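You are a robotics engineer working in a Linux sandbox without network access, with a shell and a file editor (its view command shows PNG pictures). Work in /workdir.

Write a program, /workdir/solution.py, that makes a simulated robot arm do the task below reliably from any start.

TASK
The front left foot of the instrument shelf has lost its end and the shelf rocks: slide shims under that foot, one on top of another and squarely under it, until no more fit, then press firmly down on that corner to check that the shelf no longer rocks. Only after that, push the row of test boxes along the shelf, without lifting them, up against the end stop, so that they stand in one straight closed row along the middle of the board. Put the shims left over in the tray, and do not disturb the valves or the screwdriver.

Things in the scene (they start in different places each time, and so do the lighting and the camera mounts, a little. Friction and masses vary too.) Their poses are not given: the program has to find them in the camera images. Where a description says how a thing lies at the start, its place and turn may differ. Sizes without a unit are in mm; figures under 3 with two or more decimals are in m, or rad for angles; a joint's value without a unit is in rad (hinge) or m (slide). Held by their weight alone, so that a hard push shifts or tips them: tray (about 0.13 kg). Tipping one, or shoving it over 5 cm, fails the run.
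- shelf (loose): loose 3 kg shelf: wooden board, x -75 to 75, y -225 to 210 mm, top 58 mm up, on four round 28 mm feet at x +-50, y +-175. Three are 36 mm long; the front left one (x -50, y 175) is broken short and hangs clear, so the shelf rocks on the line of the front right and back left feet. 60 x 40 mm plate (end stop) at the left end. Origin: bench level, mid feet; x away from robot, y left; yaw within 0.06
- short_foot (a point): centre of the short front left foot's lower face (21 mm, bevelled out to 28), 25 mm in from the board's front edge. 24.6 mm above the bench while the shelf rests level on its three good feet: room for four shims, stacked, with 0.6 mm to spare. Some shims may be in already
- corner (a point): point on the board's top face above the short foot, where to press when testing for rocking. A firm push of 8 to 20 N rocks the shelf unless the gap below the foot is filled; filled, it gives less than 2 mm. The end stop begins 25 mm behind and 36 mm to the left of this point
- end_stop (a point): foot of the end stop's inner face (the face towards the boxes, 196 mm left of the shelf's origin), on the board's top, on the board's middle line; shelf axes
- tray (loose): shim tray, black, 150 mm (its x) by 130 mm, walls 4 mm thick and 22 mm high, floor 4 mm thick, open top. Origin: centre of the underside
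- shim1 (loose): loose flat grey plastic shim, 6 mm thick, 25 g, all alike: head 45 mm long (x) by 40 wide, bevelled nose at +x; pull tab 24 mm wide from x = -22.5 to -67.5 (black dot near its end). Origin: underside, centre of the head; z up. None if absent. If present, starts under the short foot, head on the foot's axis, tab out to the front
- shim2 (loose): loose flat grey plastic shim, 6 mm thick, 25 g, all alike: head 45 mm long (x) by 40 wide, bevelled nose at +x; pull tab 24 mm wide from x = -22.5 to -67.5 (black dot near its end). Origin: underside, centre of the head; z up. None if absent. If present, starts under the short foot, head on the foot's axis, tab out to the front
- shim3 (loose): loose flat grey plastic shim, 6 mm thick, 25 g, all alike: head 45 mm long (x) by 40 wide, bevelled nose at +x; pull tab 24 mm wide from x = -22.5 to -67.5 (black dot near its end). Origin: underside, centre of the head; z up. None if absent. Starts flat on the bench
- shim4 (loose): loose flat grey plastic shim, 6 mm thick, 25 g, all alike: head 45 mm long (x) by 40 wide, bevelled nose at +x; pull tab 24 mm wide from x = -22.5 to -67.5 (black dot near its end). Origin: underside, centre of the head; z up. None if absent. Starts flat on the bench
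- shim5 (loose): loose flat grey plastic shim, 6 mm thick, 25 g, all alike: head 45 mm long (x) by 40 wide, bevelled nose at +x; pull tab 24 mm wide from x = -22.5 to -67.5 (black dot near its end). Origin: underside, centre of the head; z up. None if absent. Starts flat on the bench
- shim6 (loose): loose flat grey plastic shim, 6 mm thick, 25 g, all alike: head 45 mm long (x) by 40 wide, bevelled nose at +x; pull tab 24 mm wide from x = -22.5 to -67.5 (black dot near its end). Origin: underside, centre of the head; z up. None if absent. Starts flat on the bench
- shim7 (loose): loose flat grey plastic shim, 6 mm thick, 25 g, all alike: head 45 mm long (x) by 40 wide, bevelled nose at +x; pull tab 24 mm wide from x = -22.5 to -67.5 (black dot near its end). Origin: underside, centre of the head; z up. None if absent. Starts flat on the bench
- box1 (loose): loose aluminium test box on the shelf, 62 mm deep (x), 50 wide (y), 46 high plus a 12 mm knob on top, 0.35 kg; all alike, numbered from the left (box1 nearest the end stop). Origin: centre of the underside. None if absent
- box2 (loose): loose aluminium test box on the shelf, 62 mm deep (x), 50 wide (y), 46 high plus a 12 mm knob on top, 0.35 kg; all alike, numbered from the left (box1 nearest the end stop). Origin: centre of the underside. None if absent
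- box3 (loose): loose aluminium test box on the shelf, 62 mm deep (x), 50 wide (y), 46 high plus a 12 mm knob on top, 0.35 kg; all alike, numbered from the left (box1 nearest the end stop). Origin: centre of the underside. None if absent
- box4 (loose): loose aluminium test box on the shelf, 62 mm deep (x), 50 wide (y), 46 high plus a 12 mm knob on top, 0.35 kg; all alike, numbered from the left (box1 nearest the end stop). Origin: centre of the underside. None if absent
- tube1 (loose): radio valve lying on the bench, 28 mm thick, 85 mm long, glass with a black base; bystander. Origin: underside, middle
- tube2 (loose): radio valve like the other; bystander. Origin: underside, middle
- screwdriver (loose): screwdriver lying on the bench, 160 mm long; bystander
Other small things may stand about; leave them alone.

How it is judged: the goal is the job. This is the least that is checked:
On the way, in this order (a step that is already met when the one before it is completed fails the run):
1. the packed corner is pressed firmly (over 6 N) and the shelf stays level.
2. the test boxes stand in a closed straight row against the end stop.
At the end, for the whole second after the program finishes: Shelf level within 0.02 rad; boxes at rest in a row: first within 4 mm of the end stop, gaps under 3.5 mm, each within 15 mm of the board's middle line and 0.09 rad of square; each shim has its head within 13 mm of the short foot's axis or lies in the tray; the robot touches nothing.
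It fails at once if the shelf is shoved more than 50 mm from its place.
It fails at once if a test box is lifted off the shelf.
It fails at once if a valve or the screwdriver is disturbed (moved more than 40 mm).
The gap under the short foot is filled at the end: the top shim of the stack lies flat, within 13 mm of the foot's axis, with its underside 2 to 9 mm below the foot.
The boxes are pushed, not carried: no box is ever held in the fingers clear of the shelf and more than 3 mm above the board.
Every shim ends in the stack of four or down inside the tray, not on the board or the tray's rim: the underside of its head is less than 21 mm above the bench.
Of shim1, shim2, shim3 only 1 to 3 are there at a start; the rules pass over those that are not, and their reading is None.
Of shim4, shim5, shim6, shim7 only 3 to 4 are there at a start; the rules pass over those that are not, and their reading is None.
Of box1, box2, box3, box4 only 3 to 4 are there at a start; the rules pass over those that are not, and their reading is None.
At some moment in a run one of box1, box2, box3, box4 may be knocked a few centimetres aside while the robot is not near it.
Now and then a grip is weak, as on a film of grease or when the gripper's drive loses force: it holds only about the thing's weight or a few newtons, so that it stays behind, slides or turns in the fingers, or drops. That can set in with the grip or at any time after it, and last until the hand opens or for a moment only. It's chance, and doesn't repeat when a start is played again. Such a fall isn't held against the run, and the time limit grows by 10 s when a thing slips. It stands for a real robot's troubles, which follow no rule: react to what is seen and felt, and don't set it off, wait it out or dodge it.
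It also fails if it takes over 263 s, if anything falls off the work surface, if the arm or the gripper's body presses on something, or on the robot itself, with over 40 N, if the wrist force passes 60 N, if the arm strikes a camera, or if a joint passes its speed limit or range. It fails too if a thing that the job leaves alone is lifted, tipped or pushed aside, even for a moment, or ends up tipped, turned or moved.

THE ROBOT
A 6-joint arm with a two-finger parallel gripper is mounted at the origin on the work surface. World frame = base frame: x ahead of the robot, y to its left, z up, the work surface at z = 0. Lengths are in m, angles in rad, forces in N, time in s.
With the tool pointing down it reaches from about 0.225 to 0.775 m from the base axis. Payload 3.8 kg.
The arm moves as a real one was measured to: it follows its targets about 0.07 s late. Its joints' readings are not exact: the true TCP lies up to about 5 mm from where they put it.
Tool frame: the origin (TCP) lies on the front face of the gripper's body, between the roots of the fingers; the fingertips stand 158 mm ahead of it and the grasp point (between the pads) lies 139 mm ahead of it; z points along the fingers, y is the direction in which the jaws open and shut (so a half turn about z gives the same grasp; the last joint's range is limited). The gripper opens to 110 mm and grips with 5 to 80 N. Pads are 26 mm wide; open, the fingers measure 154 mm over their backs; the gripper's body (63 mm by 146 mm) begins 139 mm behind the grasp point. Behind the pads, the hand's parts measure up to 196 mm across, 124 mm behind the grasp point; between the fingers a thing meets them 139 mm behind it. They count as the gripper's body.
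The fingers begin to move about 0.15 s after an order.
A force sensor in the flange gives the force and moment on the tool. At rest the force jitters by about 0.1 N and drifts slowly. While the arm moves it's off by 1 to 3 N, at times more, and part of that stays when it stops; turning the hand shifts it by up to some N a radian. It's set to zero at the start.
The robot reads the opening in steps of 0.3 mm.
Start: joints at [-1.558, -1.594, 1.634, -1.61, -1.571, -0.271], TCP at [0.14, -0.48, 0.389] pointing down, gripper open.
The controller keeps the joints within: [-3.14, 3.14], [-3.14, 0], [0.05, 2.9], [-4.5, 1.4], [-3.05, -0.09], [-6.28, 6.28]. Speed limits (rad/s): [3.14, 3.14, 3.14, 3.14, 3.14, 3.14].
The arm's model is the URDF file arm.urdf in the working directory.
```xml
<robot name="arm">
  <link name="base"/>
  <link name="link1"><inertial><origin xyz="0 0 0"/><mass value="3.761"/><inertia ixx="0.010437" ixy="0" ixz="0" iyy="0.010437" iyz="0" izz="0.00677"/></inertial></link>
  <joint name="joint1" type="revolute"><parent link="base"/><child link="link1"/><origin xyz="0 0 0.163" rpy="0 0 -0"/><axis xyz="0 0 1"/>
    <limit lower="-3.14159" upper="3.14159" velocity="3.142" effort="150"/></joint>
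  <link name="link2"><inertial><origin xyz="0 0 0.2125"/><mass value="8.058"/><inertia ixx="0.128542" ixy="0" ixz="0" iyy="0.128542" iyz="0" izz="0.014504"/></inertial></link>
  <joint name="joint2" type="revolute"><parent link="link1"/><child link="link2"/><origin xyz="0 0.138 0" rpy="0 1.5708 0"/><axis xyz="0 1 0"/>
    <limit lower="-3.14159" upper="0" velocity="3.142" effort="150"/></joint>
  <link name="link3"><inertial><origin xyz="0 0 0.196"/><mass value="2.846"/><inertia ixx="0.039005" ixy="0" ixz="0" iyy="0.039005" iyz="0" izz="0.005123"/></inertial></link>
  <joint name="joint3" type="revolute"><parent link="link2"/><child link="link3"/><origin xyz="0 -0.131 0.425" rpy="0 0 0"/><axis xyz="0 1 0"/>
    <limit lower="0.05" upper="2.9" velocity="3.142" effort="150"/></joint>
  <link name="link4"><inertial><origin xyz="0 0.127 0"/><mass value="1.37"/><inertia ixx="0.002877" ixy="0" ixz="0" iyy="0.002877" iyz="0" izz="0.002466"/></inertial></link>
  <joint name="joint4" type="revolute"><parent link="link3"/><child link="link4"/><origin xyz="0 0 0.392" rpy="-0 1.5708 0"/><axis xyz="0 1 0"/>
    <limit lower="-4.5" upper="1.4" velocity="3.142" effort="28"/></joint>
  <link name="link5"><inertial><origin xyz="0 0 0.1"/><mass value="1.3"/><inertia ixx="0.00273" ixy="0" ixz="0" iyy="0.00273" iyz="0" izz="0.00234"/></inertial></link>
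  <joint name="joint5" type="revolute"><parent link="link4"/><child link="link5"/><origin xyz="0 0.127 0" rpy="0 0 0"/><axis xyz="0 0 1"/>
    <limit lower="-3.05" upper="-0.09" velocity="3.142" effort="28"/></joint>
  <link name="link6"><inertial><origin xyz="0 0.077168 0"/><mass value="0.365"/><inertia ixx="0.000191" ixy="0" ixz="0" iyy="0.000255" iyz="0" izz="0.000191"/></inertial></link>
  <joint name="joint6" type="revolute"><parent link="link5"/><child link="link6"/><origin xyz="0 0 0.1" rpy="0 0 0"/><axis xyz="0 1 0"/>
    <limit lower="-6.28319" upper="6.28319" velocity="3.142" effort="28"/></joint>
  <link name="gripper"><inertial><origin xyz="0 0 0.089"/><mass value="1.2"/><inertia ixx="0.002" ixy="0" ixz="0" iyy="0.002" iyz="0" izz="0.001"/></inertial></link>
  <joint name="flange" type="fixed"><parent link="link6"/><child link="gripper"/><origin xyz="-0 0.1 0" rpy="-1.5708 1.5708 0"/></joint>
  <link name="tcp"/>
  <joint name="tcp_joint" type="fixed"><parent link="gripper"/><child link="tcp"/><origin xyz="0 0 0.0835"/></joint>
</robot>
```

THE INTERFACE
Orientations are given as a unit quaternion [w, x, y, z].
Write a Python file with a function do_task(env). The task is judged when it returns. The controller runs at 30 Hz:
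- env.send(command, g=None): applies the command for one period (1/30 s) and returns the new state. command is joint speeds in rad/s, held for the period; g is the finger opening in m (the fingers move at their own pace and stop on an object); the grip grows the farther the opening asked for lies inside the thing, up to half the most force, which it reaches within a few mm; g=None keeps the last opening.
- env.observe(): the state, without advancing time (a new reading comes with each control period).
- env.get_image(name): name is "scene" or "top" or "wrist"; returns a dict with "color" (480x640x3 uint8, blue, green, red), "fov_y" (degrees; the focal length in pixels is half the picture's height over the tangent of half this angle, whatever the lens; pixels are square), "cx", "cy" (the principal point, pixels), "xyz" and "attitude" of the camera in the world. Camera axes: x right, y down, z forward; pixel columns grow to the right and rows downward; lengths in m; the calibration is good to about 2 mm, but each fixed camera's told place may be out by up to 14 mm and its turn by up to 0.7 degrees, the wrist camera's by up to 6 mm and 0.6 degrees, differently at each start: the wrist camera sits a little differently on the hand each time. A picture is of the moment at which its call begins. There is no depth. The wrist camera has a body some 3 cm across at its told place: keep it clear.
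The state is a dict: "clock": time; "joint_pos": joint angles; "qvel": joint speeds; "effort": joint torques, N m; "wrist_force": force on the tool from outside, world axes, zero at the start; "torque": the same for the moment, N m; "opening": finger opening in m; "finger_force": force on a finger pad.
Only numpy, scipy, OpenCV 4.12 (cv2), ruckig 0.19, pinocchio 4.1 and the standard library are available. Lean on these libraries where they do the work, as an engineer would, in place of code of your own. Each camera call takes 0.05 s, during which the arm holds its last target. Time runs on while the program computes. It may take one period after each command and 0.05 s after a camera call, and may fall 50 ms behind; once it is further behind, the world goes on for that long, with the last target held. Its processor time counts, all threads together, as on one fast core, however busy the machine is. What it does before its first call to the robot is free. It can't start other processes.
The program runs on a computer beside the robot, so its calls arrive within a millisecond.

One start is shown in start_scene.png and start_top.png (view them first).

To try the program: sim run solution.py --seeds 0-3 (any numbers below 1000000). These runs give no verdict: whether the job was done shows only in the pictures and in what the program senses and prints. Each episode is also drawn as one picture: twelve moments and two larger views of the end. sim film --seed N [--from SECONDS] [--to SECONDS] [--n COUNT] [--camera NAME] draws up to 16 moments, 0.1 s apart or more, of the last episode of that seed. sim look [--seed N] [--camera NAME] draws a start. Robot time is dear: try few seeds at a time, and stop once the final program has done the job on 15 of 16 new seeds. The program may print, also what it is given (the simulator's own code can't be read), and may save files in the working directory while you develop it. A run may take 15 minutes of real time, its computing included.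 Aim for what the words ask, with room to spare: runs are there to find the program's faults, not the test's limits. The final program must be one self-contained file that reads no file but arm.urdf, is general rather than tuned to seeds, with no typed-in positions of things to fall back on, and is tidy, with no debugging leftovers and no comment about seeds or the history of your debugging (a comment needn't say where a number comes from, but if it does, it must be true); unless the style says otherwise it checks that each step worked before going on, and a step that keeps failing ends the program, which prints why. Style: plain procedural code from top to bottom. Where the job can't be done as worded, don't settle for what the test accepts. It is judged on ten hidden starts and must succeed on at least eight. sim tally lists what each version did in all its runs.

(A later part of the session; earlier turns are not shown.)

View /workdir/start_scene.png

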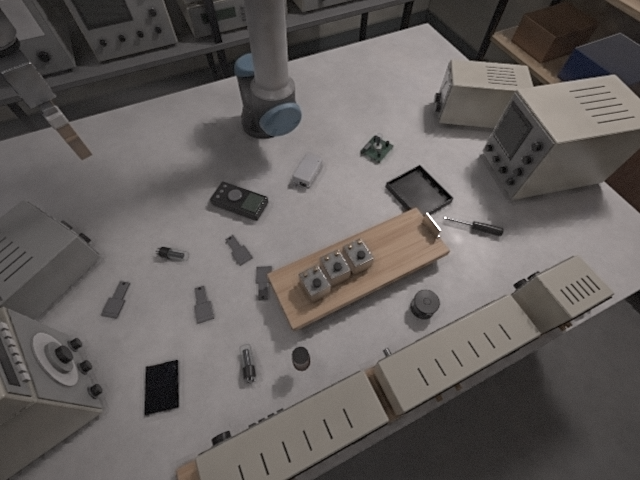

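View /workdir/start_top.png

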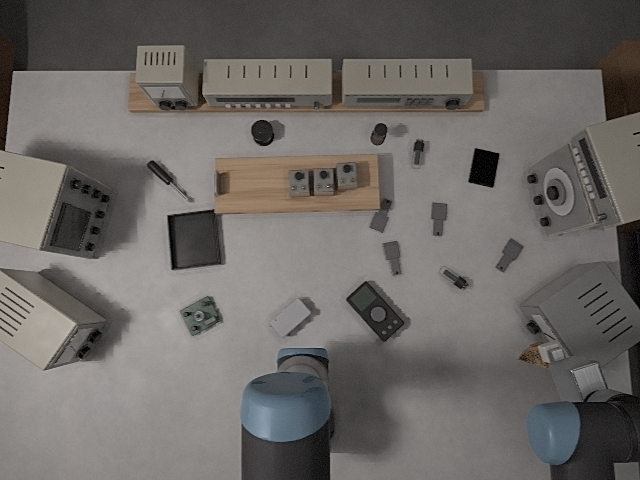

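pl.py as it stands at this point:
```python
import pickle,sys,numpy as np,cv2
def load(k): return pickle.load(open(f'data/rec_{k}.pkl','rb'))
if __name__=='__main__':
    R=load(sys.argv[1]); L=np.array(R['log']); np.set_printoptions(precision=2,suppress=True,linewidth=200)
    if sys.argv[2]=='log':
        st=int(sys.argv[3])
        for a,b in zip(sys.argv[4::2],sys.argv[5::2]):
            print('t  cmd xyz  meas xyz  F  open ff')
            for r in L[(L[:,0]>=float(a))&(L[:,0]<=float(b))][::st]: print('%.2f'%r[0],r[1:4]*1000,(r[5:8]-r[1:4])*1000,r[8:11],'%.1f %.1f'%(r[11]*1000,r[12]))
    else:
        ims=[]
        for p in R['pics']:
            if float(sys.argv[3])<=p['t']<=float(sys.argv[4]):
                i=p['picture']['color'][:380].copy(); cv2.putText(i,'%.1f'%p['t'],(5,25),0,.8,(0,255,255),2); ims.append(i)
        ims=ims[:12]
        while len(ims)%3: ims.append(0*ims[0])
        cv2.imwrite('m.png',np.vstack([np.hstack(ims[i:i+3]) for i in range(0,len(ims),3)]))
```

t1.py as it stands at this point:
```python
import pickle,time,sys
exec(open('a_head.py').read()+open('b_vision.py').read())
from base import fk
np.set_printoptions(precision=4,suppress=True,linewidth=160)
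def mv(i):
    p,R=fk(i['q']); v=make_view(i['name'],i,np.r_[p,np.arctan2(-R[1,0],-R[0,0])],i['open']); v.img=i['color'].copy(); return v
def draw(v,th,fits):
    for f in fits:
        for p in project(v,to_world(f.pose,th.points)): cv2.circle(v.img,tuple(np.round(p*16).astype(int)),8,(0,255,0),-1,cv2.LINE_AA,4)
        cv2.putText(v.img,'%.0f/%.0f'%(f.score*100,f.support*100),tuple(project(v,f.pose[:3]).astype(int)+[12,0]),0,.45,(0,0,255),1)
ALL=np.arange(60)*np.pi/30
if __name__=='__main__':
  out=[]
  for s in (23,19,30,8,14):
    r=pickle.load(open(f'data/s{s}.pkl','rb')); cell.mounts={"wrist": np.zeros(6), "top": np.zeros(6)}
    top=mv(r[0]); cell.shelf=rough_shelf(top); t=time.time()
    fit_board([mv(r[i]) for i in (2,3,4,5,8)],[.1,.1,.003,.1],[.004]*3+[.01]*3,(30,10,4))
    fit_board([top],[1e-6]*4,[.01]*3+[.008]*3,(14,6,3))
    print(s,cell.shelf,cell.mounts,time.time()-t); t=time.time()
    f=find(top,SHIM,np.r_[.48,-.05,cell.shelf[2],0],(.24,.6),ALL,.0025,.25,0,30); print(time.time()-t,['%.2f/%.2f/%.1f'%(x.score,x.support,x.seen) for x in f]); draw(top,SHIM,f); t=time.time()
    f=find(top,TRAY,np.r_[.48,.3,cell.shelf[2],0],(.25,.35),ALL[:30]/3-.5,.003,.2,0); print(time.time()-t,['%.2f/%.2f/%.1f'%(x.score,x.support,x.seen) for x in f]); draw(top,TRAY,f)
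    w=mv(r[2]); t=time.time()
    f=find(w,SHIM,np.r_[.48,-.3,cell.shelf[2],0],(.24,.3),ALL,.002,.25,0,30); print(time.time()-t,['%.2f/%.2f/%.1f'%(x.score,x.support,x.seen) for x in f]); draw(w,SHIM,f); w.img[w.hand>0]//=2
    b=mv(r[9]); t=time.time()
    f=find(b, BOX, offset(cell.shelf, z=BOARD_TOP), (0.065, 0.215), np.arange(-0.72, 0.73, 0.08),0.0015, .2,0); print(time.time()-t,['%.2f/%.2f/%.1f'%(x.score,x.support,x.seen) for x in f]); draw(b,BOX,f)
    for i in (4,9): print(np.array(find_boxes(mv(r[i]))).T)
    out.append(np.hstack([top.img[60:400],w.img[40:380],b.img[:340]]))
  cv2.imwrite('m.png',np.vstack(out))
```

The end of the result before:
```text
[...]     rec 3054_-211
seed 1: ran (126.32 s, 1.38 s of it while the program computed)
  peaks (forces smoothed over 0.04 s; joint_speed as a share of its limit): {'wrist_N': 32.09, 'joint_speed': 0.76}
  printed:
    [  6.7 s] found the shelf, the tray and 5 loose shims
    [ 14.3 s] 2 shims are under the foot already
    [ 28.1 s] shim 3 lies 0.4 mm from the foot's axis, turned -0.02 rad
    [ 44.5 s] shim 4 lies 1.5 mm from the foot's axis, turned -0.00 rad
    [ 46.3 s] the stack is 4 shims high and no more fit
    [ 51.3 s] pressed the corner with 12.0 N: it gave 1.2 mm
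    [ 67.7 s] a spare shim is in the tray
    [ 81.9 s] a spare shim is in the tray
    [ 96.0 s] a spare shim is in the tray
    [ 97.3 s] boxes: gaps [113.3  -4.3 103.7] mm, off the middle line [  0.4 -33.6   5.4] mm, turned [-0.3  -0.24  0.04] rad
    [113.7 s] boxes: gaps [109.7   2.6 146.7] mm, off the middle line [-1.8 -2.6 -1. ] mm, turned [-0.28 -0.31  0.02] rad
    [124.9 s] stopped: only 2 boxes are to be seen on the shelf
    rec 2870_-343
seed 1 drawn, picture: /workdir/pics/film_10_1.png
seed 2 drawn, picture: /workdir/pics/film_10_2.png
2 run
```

```bash
cd /workdir; python3 pl.py 2870_-343 pics 60 130; python3 pl.py 2870_-343 log 4 97.3 104 109 113
```

View /workdir/m.png

```text
t  cmd xyz  meas xyz  F  open ff
97.30 [433.87  11.46 159.54] [ 0.   -0.06  0.04] [ 2.67  8.2  -0.88] 110.0 0.0
97.48 [434.65  12.02 159.32] [-0.65 -0.44  0.19] [ 2.67  7.84 -0.42] 110.0 0.0
97.62 [441.94  17.27 157.21] [-4.11 -3.04  1.28] [0.87 9.06 0.71] 102.2 0.0
97.75 [457.5   28.48 152.72] [-7.92 -5.83  2.44] [0.46 9.75 0.64] 100.1 0.0
97.88 [477.59  42.95 146.92] [-9.33 -6.86  2.86] [ 0.45 11.84 -1.71] 100.1 0.0
98.02 [497.76  57.49 141.09] [-9.32 -6.79  2.76] [-2.68 13.3   0.18] 100.1 0.0
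98.15 [514.27  69.38 136.32] [-6.96 -5.01  1.99] [-3.7  12.53 -0.64] 100.1 0.0
98.28 [522.6   75.38 133.92] [-3.11 -2.18  0.77] [-4.98 12.07 -0.48] 100.1 0.0
98.42 [523.84  76.28 133.56] [-0.23 -0.08 -0.06] [-6.81 11.88  0.45] 100.1 0.0
98.55 [523.84  76.28 128.89] [0.16 0.02 3.58] [-6.99 11.49  1.44] 100.1 0.0
98.68 [523.84  76.28 111.1 ] [ 0.29 -0.02  8.83] [-5.84 12.45  1.11] 100.1 0.0
98.82 [523.84  76.28 101.7 ] [-0.29  0.02  2.5 ] [-6.93 12.25 -2.02] 100.1 0.0
98.95 [523.84  76.28 101.26] [-0.13  0.01  0.11] [-7.13 11.39  0.56] 100.1 0.0
99.08 [523.84  76.28  94.85] [ 0.13 -0.01  3.91] [-6.85 12.03  0.71] 100.1 0.0
99.22 [523.84  76.28  84.22] [ 0.07 -0.    5.04] [-7.1  12.52  0.49] 100.1 0.0
99.35 [523.84  76.28  73.58] [0.01 0.   4.93] [-6.99 11.47  0.47] 100.1 0.0
99.48 [523.84  76.28  66.91] [-0.13  0.01  2.14] [-6.47 11.72 -0.6 ] 100.1 0.0
99.62 [523.84  76.28  66.56] [-0.13  0.01 -0.1 ] [-6.34 11.46 -0.31] 100.1 0.0
99.75 [523.84  76.28  66.56] [-0.   -0.01 -0.02] [-6.62 11.37 -0.53] 100.1 0.0
99.88 [523.84  76.28  66.56] [ 0.01 -0.    0.  ] [-6.62 11.2  -0.5 ] 94.8 0.0
100.02 [523.84  76.28  66.56] [-0. -0. -0.] [-6.38 11.46 -0.69] 86.7 0.0
100.15 [523.84  76.28  66.56] [0.02 0.01 0.01] [-4.98 11.61 -0.57] 78.7 0.8
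100.28 [523.84  76.28  66.56] [0.12 0.08 0.06] [-5.15 12.54 -0.29] 72.7 0.6
100.42 [523.84  76.28  66.56] [0.09 0.09 0.04] [-6.41 12.54 -0.08] 68.5 12.8
100.55 [523.84  76.28  66.56] [0.03 0.12 0.03] [-6.45 12.87 -0.13] 67.3 37.6
100.68 [523.84  76.28  66.56] [0.03 0.11 0.04] [-6.57 12.63  0.17] 67.3 37.6
100.82 [523.84  76.28  66.56] [0.05 0.12 0.04] [-6.3  12.72  0.04] 67.3 37.6
100.95 [523.84  76.28  66.56] [0.   0.02 0.01] [-6.71 11.77  0.02] 75.7 0.0
101.08 [523.84  76.28  66.56] [-0. -0. -0.] [-6.54 11.74  0.28] 77.8 0.0
101.22 [523.84  76.28  66.56] [ 0.01 -0.01  0.01] [-6.72 11.89  0.03] 78.1 0.0
101.35 [523.84  76.28  73.56] [-0.26  0.02 -5.44] [-6.67 11.33 -2.  ] 78.1 0.0
101.48 [523.84  76.28 104.95] [ -0.51   0.04 -16.6 ] [-5.63 11.97 -1.67] 96.8 0.0
101.62 [523.84  76.28 131.76] [ 0.34 -0.02 -9.93] [-6.83 12.27  2.21] 99.8 0.0
101.75 [523.84  76.28 135.  ] [ 0.49 -0.03  0.09] [-6.61 11.83  1.32] 100.1 0.0
101.88 [520.64  70.06 134.81] [2.44 4.69 0.21] [-6.1  14.43 -0.03] 100.1 0.0
102.02 [507.72  44.97 134.05] [ 6.4  12.48  0.31] [-5.41 13.39 -0.06] 100.1 0.0
102.15 [499.68  29.37 133.57] [2.51 4.86 0.13] [-7.44  9.97  0.62] 100.1 0.0
102.28 [499.41  28.83 132.96] [ 0.05 -0.14  0.64] [-6.5  12.01  0.16] 100.1 0.0
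102.42 [499.41  28.83 120.55] [ 0.35 -0.13  7.61] [-5.91 11.98  2.51] 100.1 0.0
102.55 [499.41  28.83 104.09] [ 0.03 -0.02  6.73] [-6.84 11.66 -0.27] 100.1 0.0
102.68 [499.41  28.83 101.56] [-0.28  0.05  0.17] [-7.49 11.9  -0.29] 100.1 0.0
102.82 [499.41  28.83  99.22] [ 0.05 -0.01  1.75] [-7.02 12.67  0.95] 100.1 0.0
102.95 [499.41  28.83  89.56] [ 0.22 -0.05  4.99] [-6.23 12.19  1.12] 100.1 0.2
103.08 [499.41  28.83  78.89] [ 0.18 -0.05  5.05] [-5.31 12.1   2.33] 100.1 0.4
103.22 [499.41  28.83  69.1 ] [ 0.23 -0.06  4.36] [-5.73 11.6   1.3 ] 100.1 0.6
103.35 [499.41  28.83  66.56] [ 0.06 -0.04  0.57] [-5.85 11.29  0.53] 100.1 0.5
103.48 [501.77  28.99  66.56] [-1.83 -0.1   0.05] [-7.28 12.01 -0.14] 100.1 0.1
103.62 [508.42  29.44  66.56] [-3.11 -0.2   0.02] [-7.17 11.48 -0.26] 100.1 0.0
103.75 [515.07  29.88  66.56] [-3.09 -0.22  0.01] [-7.31 11.83  0.24] 100.1 0.2
103.88 [521.72  30.33  66.56] [-3.23 -0.23 -0.07] [-8.23 12.15 -0.05] 100.1 0.4
t  cmd xyz  meas xyz  F  open ff
109.02 [ 537.18 -122.69   66.56] [0.08 0.01 0.  ] [-5.68 12.04  0.47] 64.4 0.2
109.15 [ 537.18 -122.69   66.56] [0.05 0.02 0.  ] [-5.84 11.97  0.67] 60.8 27.0
109.28 [ 537.18 -122.69   66.56] [0.04 0.01 0.01] [-5.56 11.96  0.49] 59.9 40.0
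109.42 [ 537.18 -122.69   66.56] [0.04 0.01 0.01] [-5.98 11.76  0.42] 59.9 40.0
109.55 [ 537.18 -122.69   66.56] [0.01 0.01 0.01] [-6.27 11.85  0.53] 73.3 0.0
109.68 [ 537.18 -122.69   66.56] [ 0.01 -0.    0.01] [-6.1  11.47  0.72] 77.8 0.0
109.82 [ 537.18 -122.69   66.56] [-0.   -0.01 -0.01] [-6.28 11.79  0.62] 78.1 0.0
109.95 [ 537.18 -122.69   73.56] [-0.23  0.11 -5.44] [-6.5  11.07 -1.83] 78.1 0.0
110.08 [ 537.18 -122.69  104.95] [ -0.71   0.33 -16.91] [-7.04 12.55 -7.44] 59.9 39.9
110.22 [ 537.18 -122.69  131.76] [  0.1   -0.03 -10.24] [-7.01 11.42 -0.35] 59.9 39.9
110.35 [ 537.18 -122.69  135.  ] [ 0.27 -0.11 -0.17] [-6.88 12.08 -2.43] 59.9 39.9
110.48 [ 537.65 -129.66  134.79] [-0.5   5.45 -0.05] [-6.92 14.59 -3.24] 59.9 39.9
110.62 [ 539.41 -155.98  133.98] [-0.96 13.17  0.15] [-6.16 13.2  -4.06] 59.9 39.9
110.75 [ 540.31 -169.42  133.56] [-0.47  3.65 -0.2 ] [-6.63  9.8  -3.63] 59.9 39.9
110.88 [ 540.33 -169.58  132.96] [-0.27 -0.1   0.08] [-6.71 12.5  -3.34] 59.9 39.9
111.02 [ 540.33 -169.58  120.55] [ 0.09 -0.1   7.28] [-5.75 11.94 -1.19] 59.9 39.9
111.15 [ 540.33 -169.58  104.09] [-0.22  0.13  6.36] [-6.14 11.49 -5.08] 59.9 39.9
111.28 [ 540.33 -169.58  101.56] [-0.5   0.29 -0.3 ] [-6.11 12.39 -5.19] 59.9 39.9
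111.42 [ 540.33 -169.58   99.22] [-0.18  0.11  1.39] [-6.38 11.29 -2.99] 59.9 39.9
111.55 [ 540.33 -169.58   89.56] [-0.08  0.06  4.64] [-6.62 12.33 -3.11] 59.9 39.9
111.68 [ 540.33 -169.58   78.89] [-0.21  0.13  4.63] [-7.13 12.1  -3.87] 59.9 39.9
111.82 [ 540.11 -169.45   78.17] [ 0.8  -0.46 -1.06] [-10.07  14.97  23.35] 59.9 40.0
111.95 [ 540.11 -169.45   85.17] [-0.34  0.22 -5.57] [-5.91 12.14 -4.7 ] 59.9 40.0
112.08 [ 540.11 -169.45  114.25] [ -0.39   0.21 -15.04] [-6.65 11.67 -1.02] 92.1 0.0
112.22 [ 540.11 -169.45  134.01] [ 0.36 -0.21 -6.28] [-6.33 12.77  2.27] 109.1 0.0
112.35 [ 540.07 -169.39  135.01] [ 0.31 -0.2   0.33] [-6.43 12.07  0.26] 110.0 0.0
112.48 [ 536.07 -162.61  135.89] [ 2.64 -4.61 -0.66] [-5.19 11.41  0.13] 110.0 0.0
112.62 [ 522.62 -139.79  138.84] [  7.05 -12.19  -1.76] [-3.62 10.5  -0.27] 110.0 0.0
112.75 [ 504.74 -109.46  142.77] [  8.33 -14.15  -1.92] [-2.89 12.56 -0.52] 110.0 0.0
112.88 [486.8  -79.03 146.72] [  8.36 -14.06  -1.8 ] [-2.24 12.65  0.96] 110.0 0.0
```

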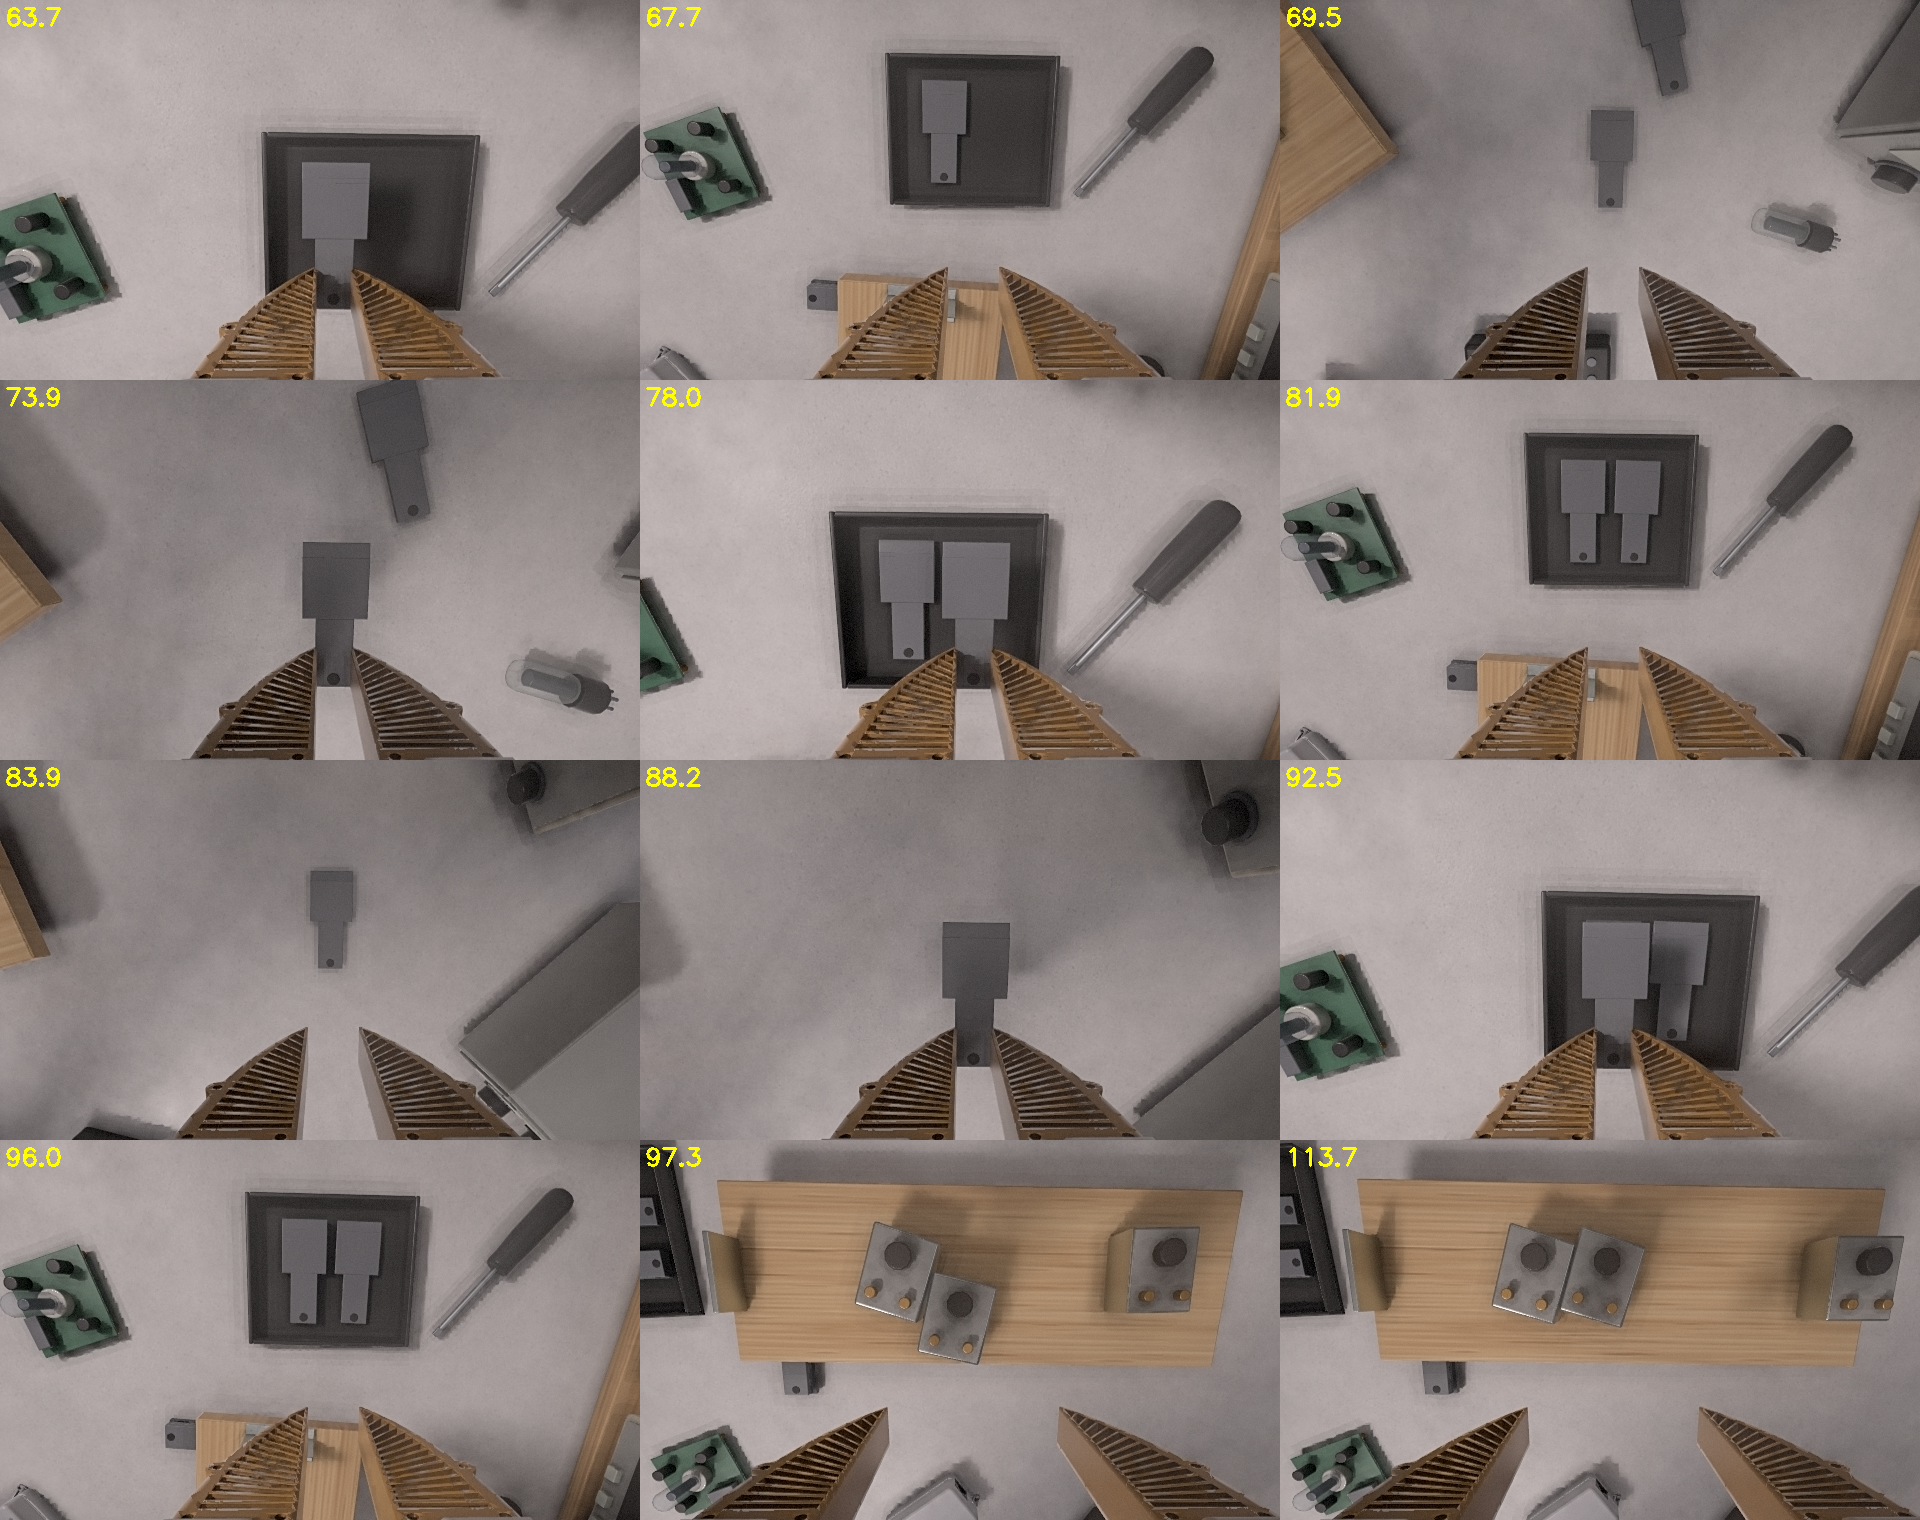

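```bash
cd /workdir; cat > off.py <<'EOF'
import pickle,sys,time
exec(open('solution.py').read())
np.set_printoptions(precision=4,suppress=True,linewidth=160)
def load(k): return pickle.load(open(f'data/rec_{k}.pkl','rb'))
def view_of(p):
    if p['shelf'] is not None: cell.shelf=p['shelf'].copy()
    cell.mounts=dict(p['mounts']); v=make_view(p['name'],p['picture'],p['hand'],p['opening']); v.img=p['picture']['color'].copy(); return v
def at(R,t): return view_of(min(R['pics'],key=lambda p:abs(p['t']-t)))
def calib(R):
    vs=[view_of(p) for p in R['pics'][:6]]; cell.shelf=rough_shelf(vs[0])
    fit_board(vs[1:], [0.1, 0.1, 0.003, 0.1], [0.004] * 3 + [0.01] * 3, (30, 10, 4)); fit_board([vs[0]], [1e-6] * 4, [0.01] * 3 + [0.008] * 3, (14, 6, 3)); return vs
def show(f): print([('%.2f/%.2f/%.1f'%(x.score,x.support,x.seen),x.pose.round(3).tolist()) for x in f])
def draw(v,th,fits):
    for f in fits:
        for p in project(v,to_world(f.pose,th.points)): cv2.circle(v.img,tuple(np.round(p*16).astype(int)),8,(0,255,0),-1,cv2.LINE_AA,4)
        cv2.putText(v.img,'%.0f/%.0f'%(f.score*100,f.support*100),tuple(project(v,f.pose[:3]).astype(int)+[12,0]),0,.45,(0,0,255),1)
EOF
python3 -c "
from off import *
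top=calib(load('3054_-211'))[0]
show(find(top, TRAY, np.r_[0.48, 0, cell.shelf[2], 0], (0.27, 0.62), np.arange(-30, 30) * np.pi / 60,0.003, 0.4, 0.5,100))
print(np.array(search(top, TRAY, np.r_[0.48, 0, cell.shelf[2], 0], (0.27, 0.62), np.arange(-30, 30) * np.pi / 60,0.003, .33))[:30])
"; python3 pl.py 2870_-343 log 3 39 44 47.5 51
```

```text
[('0.76/0.96/1.0', [0.526, 0.347, -0.001, -0.016]), ('0.54/0.94/0.4', [0.542, -0.175, -0.001, -0.026]), ('0.45/0.85/1.0', [0.504, 0.618, -0.001, -0.205]), ('0.43/0.83/1.0', [0.56, 0.613, -0.001, 1.266]), ('0.42/0.77/0.3', [0.583, 0.189, -0.001, -1.507]), ('0.41/0.60/1.0', [0.527, 0.474, -0.001, 0.013])]
[[ 0.543   0.012  -0.0012  1.5184]
 [ 0.546   0.087  -0.0012  1.5184]
 [ 0.54   -0.03   -0.0012  1.5184]
 [ 0.552  -0.012  -0.0012 -0.0524]
 [ 0.543   0.024  -0.0012  1.5184]
 [ 0.54   -0.042  -0.0012  1.5184]
 [ 0.54   -0.057  -0.0012  1.5184]
 [ 0.546   0.102  -0.0012  1.5184]
 [ 0.537  -0.102  -0.0012  1.5184]
 [ 0.54   -0.072  -0.0012  1.5184]
 [ 0.537  -0.132  -0.0012  1.5184]
 [ 0.546  -0.141  -0.0012 -0.0524]
 [ 0.558   0.129  -0.0012 -0.0524]
 [ 0.558   0.141  -0.0012 -0.0524]
 [ 0.549   0.159  -0.0012  1.5184]
 [ 0.555   0.069  -0.0012 -0.0524]
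 [ 0.528   0.345  -0.0012  0.    ]
 [ 0.549   0.15   -0.0012  1.5184]
 [ 0.549   0.138  -0.0012  1.5184]
 [ 0.549   0.171  -0.0012  1.5184]
 [ 0.525   0.33   -0.0012  0.    ]
 [ 0.558   0.117  -0.0012 -0.0524]
 [ 0.555   0.06   -0.0012 -0.0524]
 [ 0.552   0.189  -0.0012  1.5184]
 [ 0.546  -0.171  -0.0012  0.    ]
 [ 0.525   0.615  -0.0012 -0.1571]
 [ 0.507   0.618  -0.0012 -0.2094]
 [ 0.561   0.615  -0.0012  1.309 ]
 [ 0.492   0.618  -0.0012  1.3614]
 [ 0.528   0.477  -0.0012  0.    ]]
t  cmd xyz  meas xyz  F  open ff
39.02 [359.5  181.57  47.84] [0.11 0.01 3.82] [1.71 9.07 1.15] 21.8 10.3
39.12 [359.5  181.57  39.88] [0.12 0.02 5.  ] [2.74 9.27 0.52] 21.8 10.3
39.23 [359.5  181.57  31.88] [ 0.02 -0.    4.95] [2.2  9.18 0.46] 21.8 10.3
39.33 [359.5  181.57  24.27] [-0.01 -0.    4.57] [ 2.19  9.98 -0.21] 21.8 10.3
39.42 [359.5  181.57  20.64] [-0.19 -0.04  1.78] [ 1.54  8.66 -1.17] 21.8 10.3
39.52 [359.53 181.57  20.42] [-0.22 -0.03 -0.  ] [ 2.01  9.02 -0.01] 21.8 10.3
39.62 [361.82 181.72  20.42] [-1.82 -0.14 -0.07] [1.55 8.87 0.51] 21.8 10.3
39.73 [368.39 182.12  20.42] [-4.24 -0.24 -0.02] [ 1.69  8.97 -0.24] 21.8 10.3
39.83 [374.21 182.49  20.42] [-3.34 -0.21  0.03] [ 1.86  8.83 -0.6 ] 21.8 10.3
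39.92 [375.48 182.57  20.42] [-0.55 -0.06  0.01] [2.58 8.44 0.24] 21.8 10.3
40.02 [375.48 182.57  19.86] [-0.   -0.01  0.46] [1.92 8.36 0.29] 21.8 10.3
40.12 [375.48 182.57  18.36] [ 0.02 -0.    0.92] [ 1.76  8.8  -0.  ] 21.8 10.3
40.23 [375.48 182.57  16.86] [-0.03 -0.    0.91] [1.75 9.24 0.09] 21.8 10.3
40.33 [375.48 182.57  16.42] [-0.08 -0.02  0.11] [ 1.67  8.97 -0.7 ] 21.8 10.3
40.42 [375.48 182.57  16.42] [-0.04 -0.   -0.03] [1.67 9.01 0.11] 21.8 10.3
40.52 [375.48 182.57  16.42] [-0.  0. -0.] [ 1.85  9.02 -0.01] 25.9 0.0
40.62 [375.48 182.57  16.42] [0. 0. 0.] [1.97 9.05 0.25] 26.8 0.0
40.73 [375.48 182.57  16.42] [-0. -0. -0.] [1.51 8.87 0.12] 27.1 0.0
40.83 [375.48 182.57  16.42] [-0. -0. -0.] [1.75 9.01 0.19] 27.1 0.0
40.92 [375.48 182.57  16.42] [-0.01 -0.   -0.01] [1.69 8.94 0.42] 23.5 1.0
41.02 [375.48 182.57  16.42] [-0.01 -0.   -0.  ] [1.78 8.97 0.12] 22.1 7.3
41.12 [375.48 182.57  16.42] [0. 0. 0.] [1.87 8.91 0.11] 21.8 10.1
41.23 [375.48 182.57  16.62] [-0.02 -0.   -0.1 ] [1.77 8.84 0.06] 21.8 10.2
41.33 [375.97 182.6   16.62] [-0.44 -0.03 -0.01] [1.49 9.04 0.16] 21.8 10.2
41.42 [378.47 182.78  16.62] [-1.67 -0.11 -0.02] [1.02 8.73 0.7 ] 21.8 10.2
41.52 [381.46 182.99  16.62] [-1.89 -0.13 -0.02] [1.86 9.13 0.05] 21.8 10.2
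41.62 [384.45 183.2   16.62] [-1.87 -0.13 -0.01] [ 1.93  8.47 -0.53] 21.8 10.2
41.73 [387.45 183.41  16.62] [-1.88 -0.13 -0.02] [1.7  8.53 0.39] 21.8 10.2
41.83 [390.44 183.62  16.62] [-1.88 -0.13 -0.02] [ 1.77  7.84 -0.08] 21.8 10.2
41.92 [393.43 183.83  16.62] [-1.87 -0.13 -0.01] [2.33 8.91 0.13] 21.8 10.2
42.02 [396.42 184.04  16.62] [-1.88 -0.13 -0.02] [ 1.99  9.65 -0.41] 21.8 10.2
42.12 [399.42 184.25  16.62] [-1.87 -0.13 -0.02] [1.79 8.45 0.1 ] 21.8 10.2
42.23 [402.41 184.46  16.62] [-1.88 -0.14 -0.01] [1.46 8.33 0.18] 21.8 10.2
42.33 [405.4  184.68  16.62] [-1.87 -0.14 -0.02] [ 2.41  8.8  -0.07] 21.8 10.2
42.42 [408.39 184.89  16.62] [-1.87 -0.14 -0.02] [ 1.78  9.07 -0.1 ] 21.8 10.2
42.52 [411.39 185.1   16.62] [-1.86 -0.14 -0.01] [ 2.49  9.09 -0.79] 21.8 10.2
42.62 [414.23 185.3   16.62] [-1.74 -0.13 -0.02] [ 1.92  9.05 -0.25] 21.8 10.2
42.73 [415.36 185.38  16.62] [-0.56 -0.05 -0.  ] [ 2.16  8.47 -0.47] 21.8 10.2
42.83 [415.38 185.38  16.62] [-0.04 -0.01 -0.04] [ 1.51  7.7  -0.91] 21.8 10.2
42.92 [415.38 185.38  16.62] [-0.02 -0.01 -0.03] [ 1.39  7.61 -0.73] 21.8 10.2
43.02 [415.38 185.38  16.62] [-0.02 -0.   -0.02] [ 1.13  7.82 -0.74] 21.8 10.2
43.12 [415.38 185.38  16.62] [-0.01 -0.   -0.01] [ 1.32  7.75 -0.62] 28.3 0.0
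43.23 [415.38 185.38  16.62] [-0.  0. -0.] [ 1.09  8.18 -0.74] 32.5 0.0
43.33 [415.38 185.38  16.62] [-0.   -0.01 -0.01] [ 1.39  7.84 -0.68] 32.8 0.0
43.42 [415.38 185.38  19.62] [-0.12 -0.02 -2.56] [ 1.93  8.17 -1.63] 33.1 0.0
43.52 [415.38 185.38  35.  ] [ -0.54  -0.09 -10.43] [ 1.27  8.8  -2.37] 33.1 0.0
43.62 [415.38 185.38  51.15] [-0.08 -0.01 -9.59] [2.51 8.2  0.86] 33.1 0.0
43.73 [415.38 185.38  55.  ] [ 0.52  0.09 -1.46] [2.23 8.29 1.42] 33.1 0.0
43.83 [414.54 185.32  55.28] [ 0.99  0.09 -0.03] [ 3.79  8.44 -0.16] 33.1 0.0
43.92 [403.08 184.53  59.14] [ 8.11  0.5  -2.8 ] [ 4.62  8.1  -0.47] 33.1 0.0
t  cmd xyz  meas xyz  F  open ff
47.51 [463.06 173.78  59.83] [-0.06 -0.    2.66] [3.26 8.6  0.27] 0.6 0.0
47.61 [463.06 173.78  59.72] [-0.21 -0.02 -0.07] [2.76 8.   0.02] 0.6 0.0
47.71 [463.06 173.78  59.72] [-0.03 -0.01 -0.05] [2.96 8.07 0.57] 0.6 0.0
47.81 [463.06 173.78  59.72] [-0.   -0.01 -0.01] [2.91 8.37 0.7 ] 0.6 0.0
47.91 [463.06 173.78  59.72] [ 0. -0.  0.] [2.87 8.3  0.49] 0.6 0.0
48.01 [463.06 173.78  59.39] [ 0.02 -0.    0.27] [3.14 8.33 0.84] 0.6 0.0
48.11 [463.06 173.78  58.89] [ 0.01 -0.    0.32] [3.01 8.34 0.64] 0.6 0.0
48.21 [463.06 173.78  58.39] [ 0.   -0.01  0.32] [3.59 8.41 0.69] 0.6 0.0
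48.31 [463.06 173.78  57.89] [ 0.01 -0.01  0.32] [2.72 8.64 0.87] 0.6 0.0
48.41 [463.06 173.78  57.39] [ 0.   -0.    0.31] [3.25 8.46 1.11] 0.6 0.0
48.51 [463.06 173.78  56.89] [-0.01 -0.    0.29] [3.16 8.57 0.69] 0.6 0.0
48.61 [463.06 173.78  56.39] [-0.01 -0.    0.3 ] [2.49 8.42 0.68] 0.6 0.0
48.71 [463.06 173.78  55.89] [-0.    0.    0.31] [2.83 8.62 0.66] 0.6 0.0
48.81 [463.06 173.78  55.39] [-0.01 -0.01  0.3 ] [2.62 8.43 0.79] 0.6 0.0
48.91 [463.07 173.77  55.45] [0.03 0.   0.01] [2.5  8.65 2.61] 0.6 0.9
49.01 [463.07 173.77  55.21] [0.05 0.01 0.22] [2.33 8.33 3.01] 0.6 1.0
49.11 [463.07 173.77  55.  ] [0.08 0.02 0.28] [1.43 8.39 4.25] 0.6 1.7
49.21 [463.07 173.77  54.8 ] [0.05 0.02 0.29] [1.03 8.38 4.8 ] 0.6 1.9
49.31 [463.07 173.77  54.62] [0.02 0.03 0.29] [0.77 8.54 4.99] 0.6 2.1
49.41 [463.07 173.77  54.44] [0.   0.06 0.3 ] [0.18 8.33 5.62] 0.6 2.6
49.51 [463.07 173.77  54.29] [0.04 0.06 0.35] [-0.26  8.    7.21] 0.6 3.3
49.61 [463.07 173.77  54.17] [0.06 0.07 0.39] [-0.77  8.11  8.17] 0.6 3.8
49.71 [463.07 173.77  54.08] [0.08 0.06 0.42] [-1.01  8.02  9.22] 0.6 4.3
49.81 [463.07 173.77  54.01] [0.1  0.06 0.45] [-1.24  7.85 10.09] 0.6 4.6
49.91 [463.07 173.77  53.96] [0.09 0.07 0.46] [-1.58  7.7  10.57] 0.6 4.9
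50.01 [463.07 173.77  53.91] [0.1  0.07 0.48] [-1.7   7.88 10.93] 0.6 5.1
50.11 [463.07 173.77  53.88] [0.12 0.08 0.49] [-1.85  7.81 11.38] 0.6 5.2
50.21 [463.07 173.77  53.86] [0.12 0.08 0.5 ] [-2.19  7.7  11.78] 0.6 5.3
50.31 [463.07 173.77  53.84] [0.12 0.08 0.51] [-2.01  7.83 11.85] 0.6 5.4
50.41 [463.07 173.77  53.82] [0.12 0.08 0.51] [-2.14  7.73 12.21] 0.6 5.5
50.51 [463.07 173.77  53.81] [0.12 0.07 0.51] [-2.31  7.81 12.28] 0.6 5.6
50.61 [463.07 173.77  53.81] [0.12 0.07 0.51] [-2.03  7.5  12.49] 0.6 5.6
50.71 [463.07 173.77  53.8 ] [0.13 0.07 0.53] [-2.36  7.59 12.26] 0.6 5.6
50.81 [463.07 173.77  53.8 ] [0.13 0.08 0.53] [-2.12  7.76 12.5 ] 0.6 5.6
50.91 [463.07 173.77  53.8 ] [0.13 0.07 0.52] [-2.21  7.74 12.46] 0.6 5.6
```

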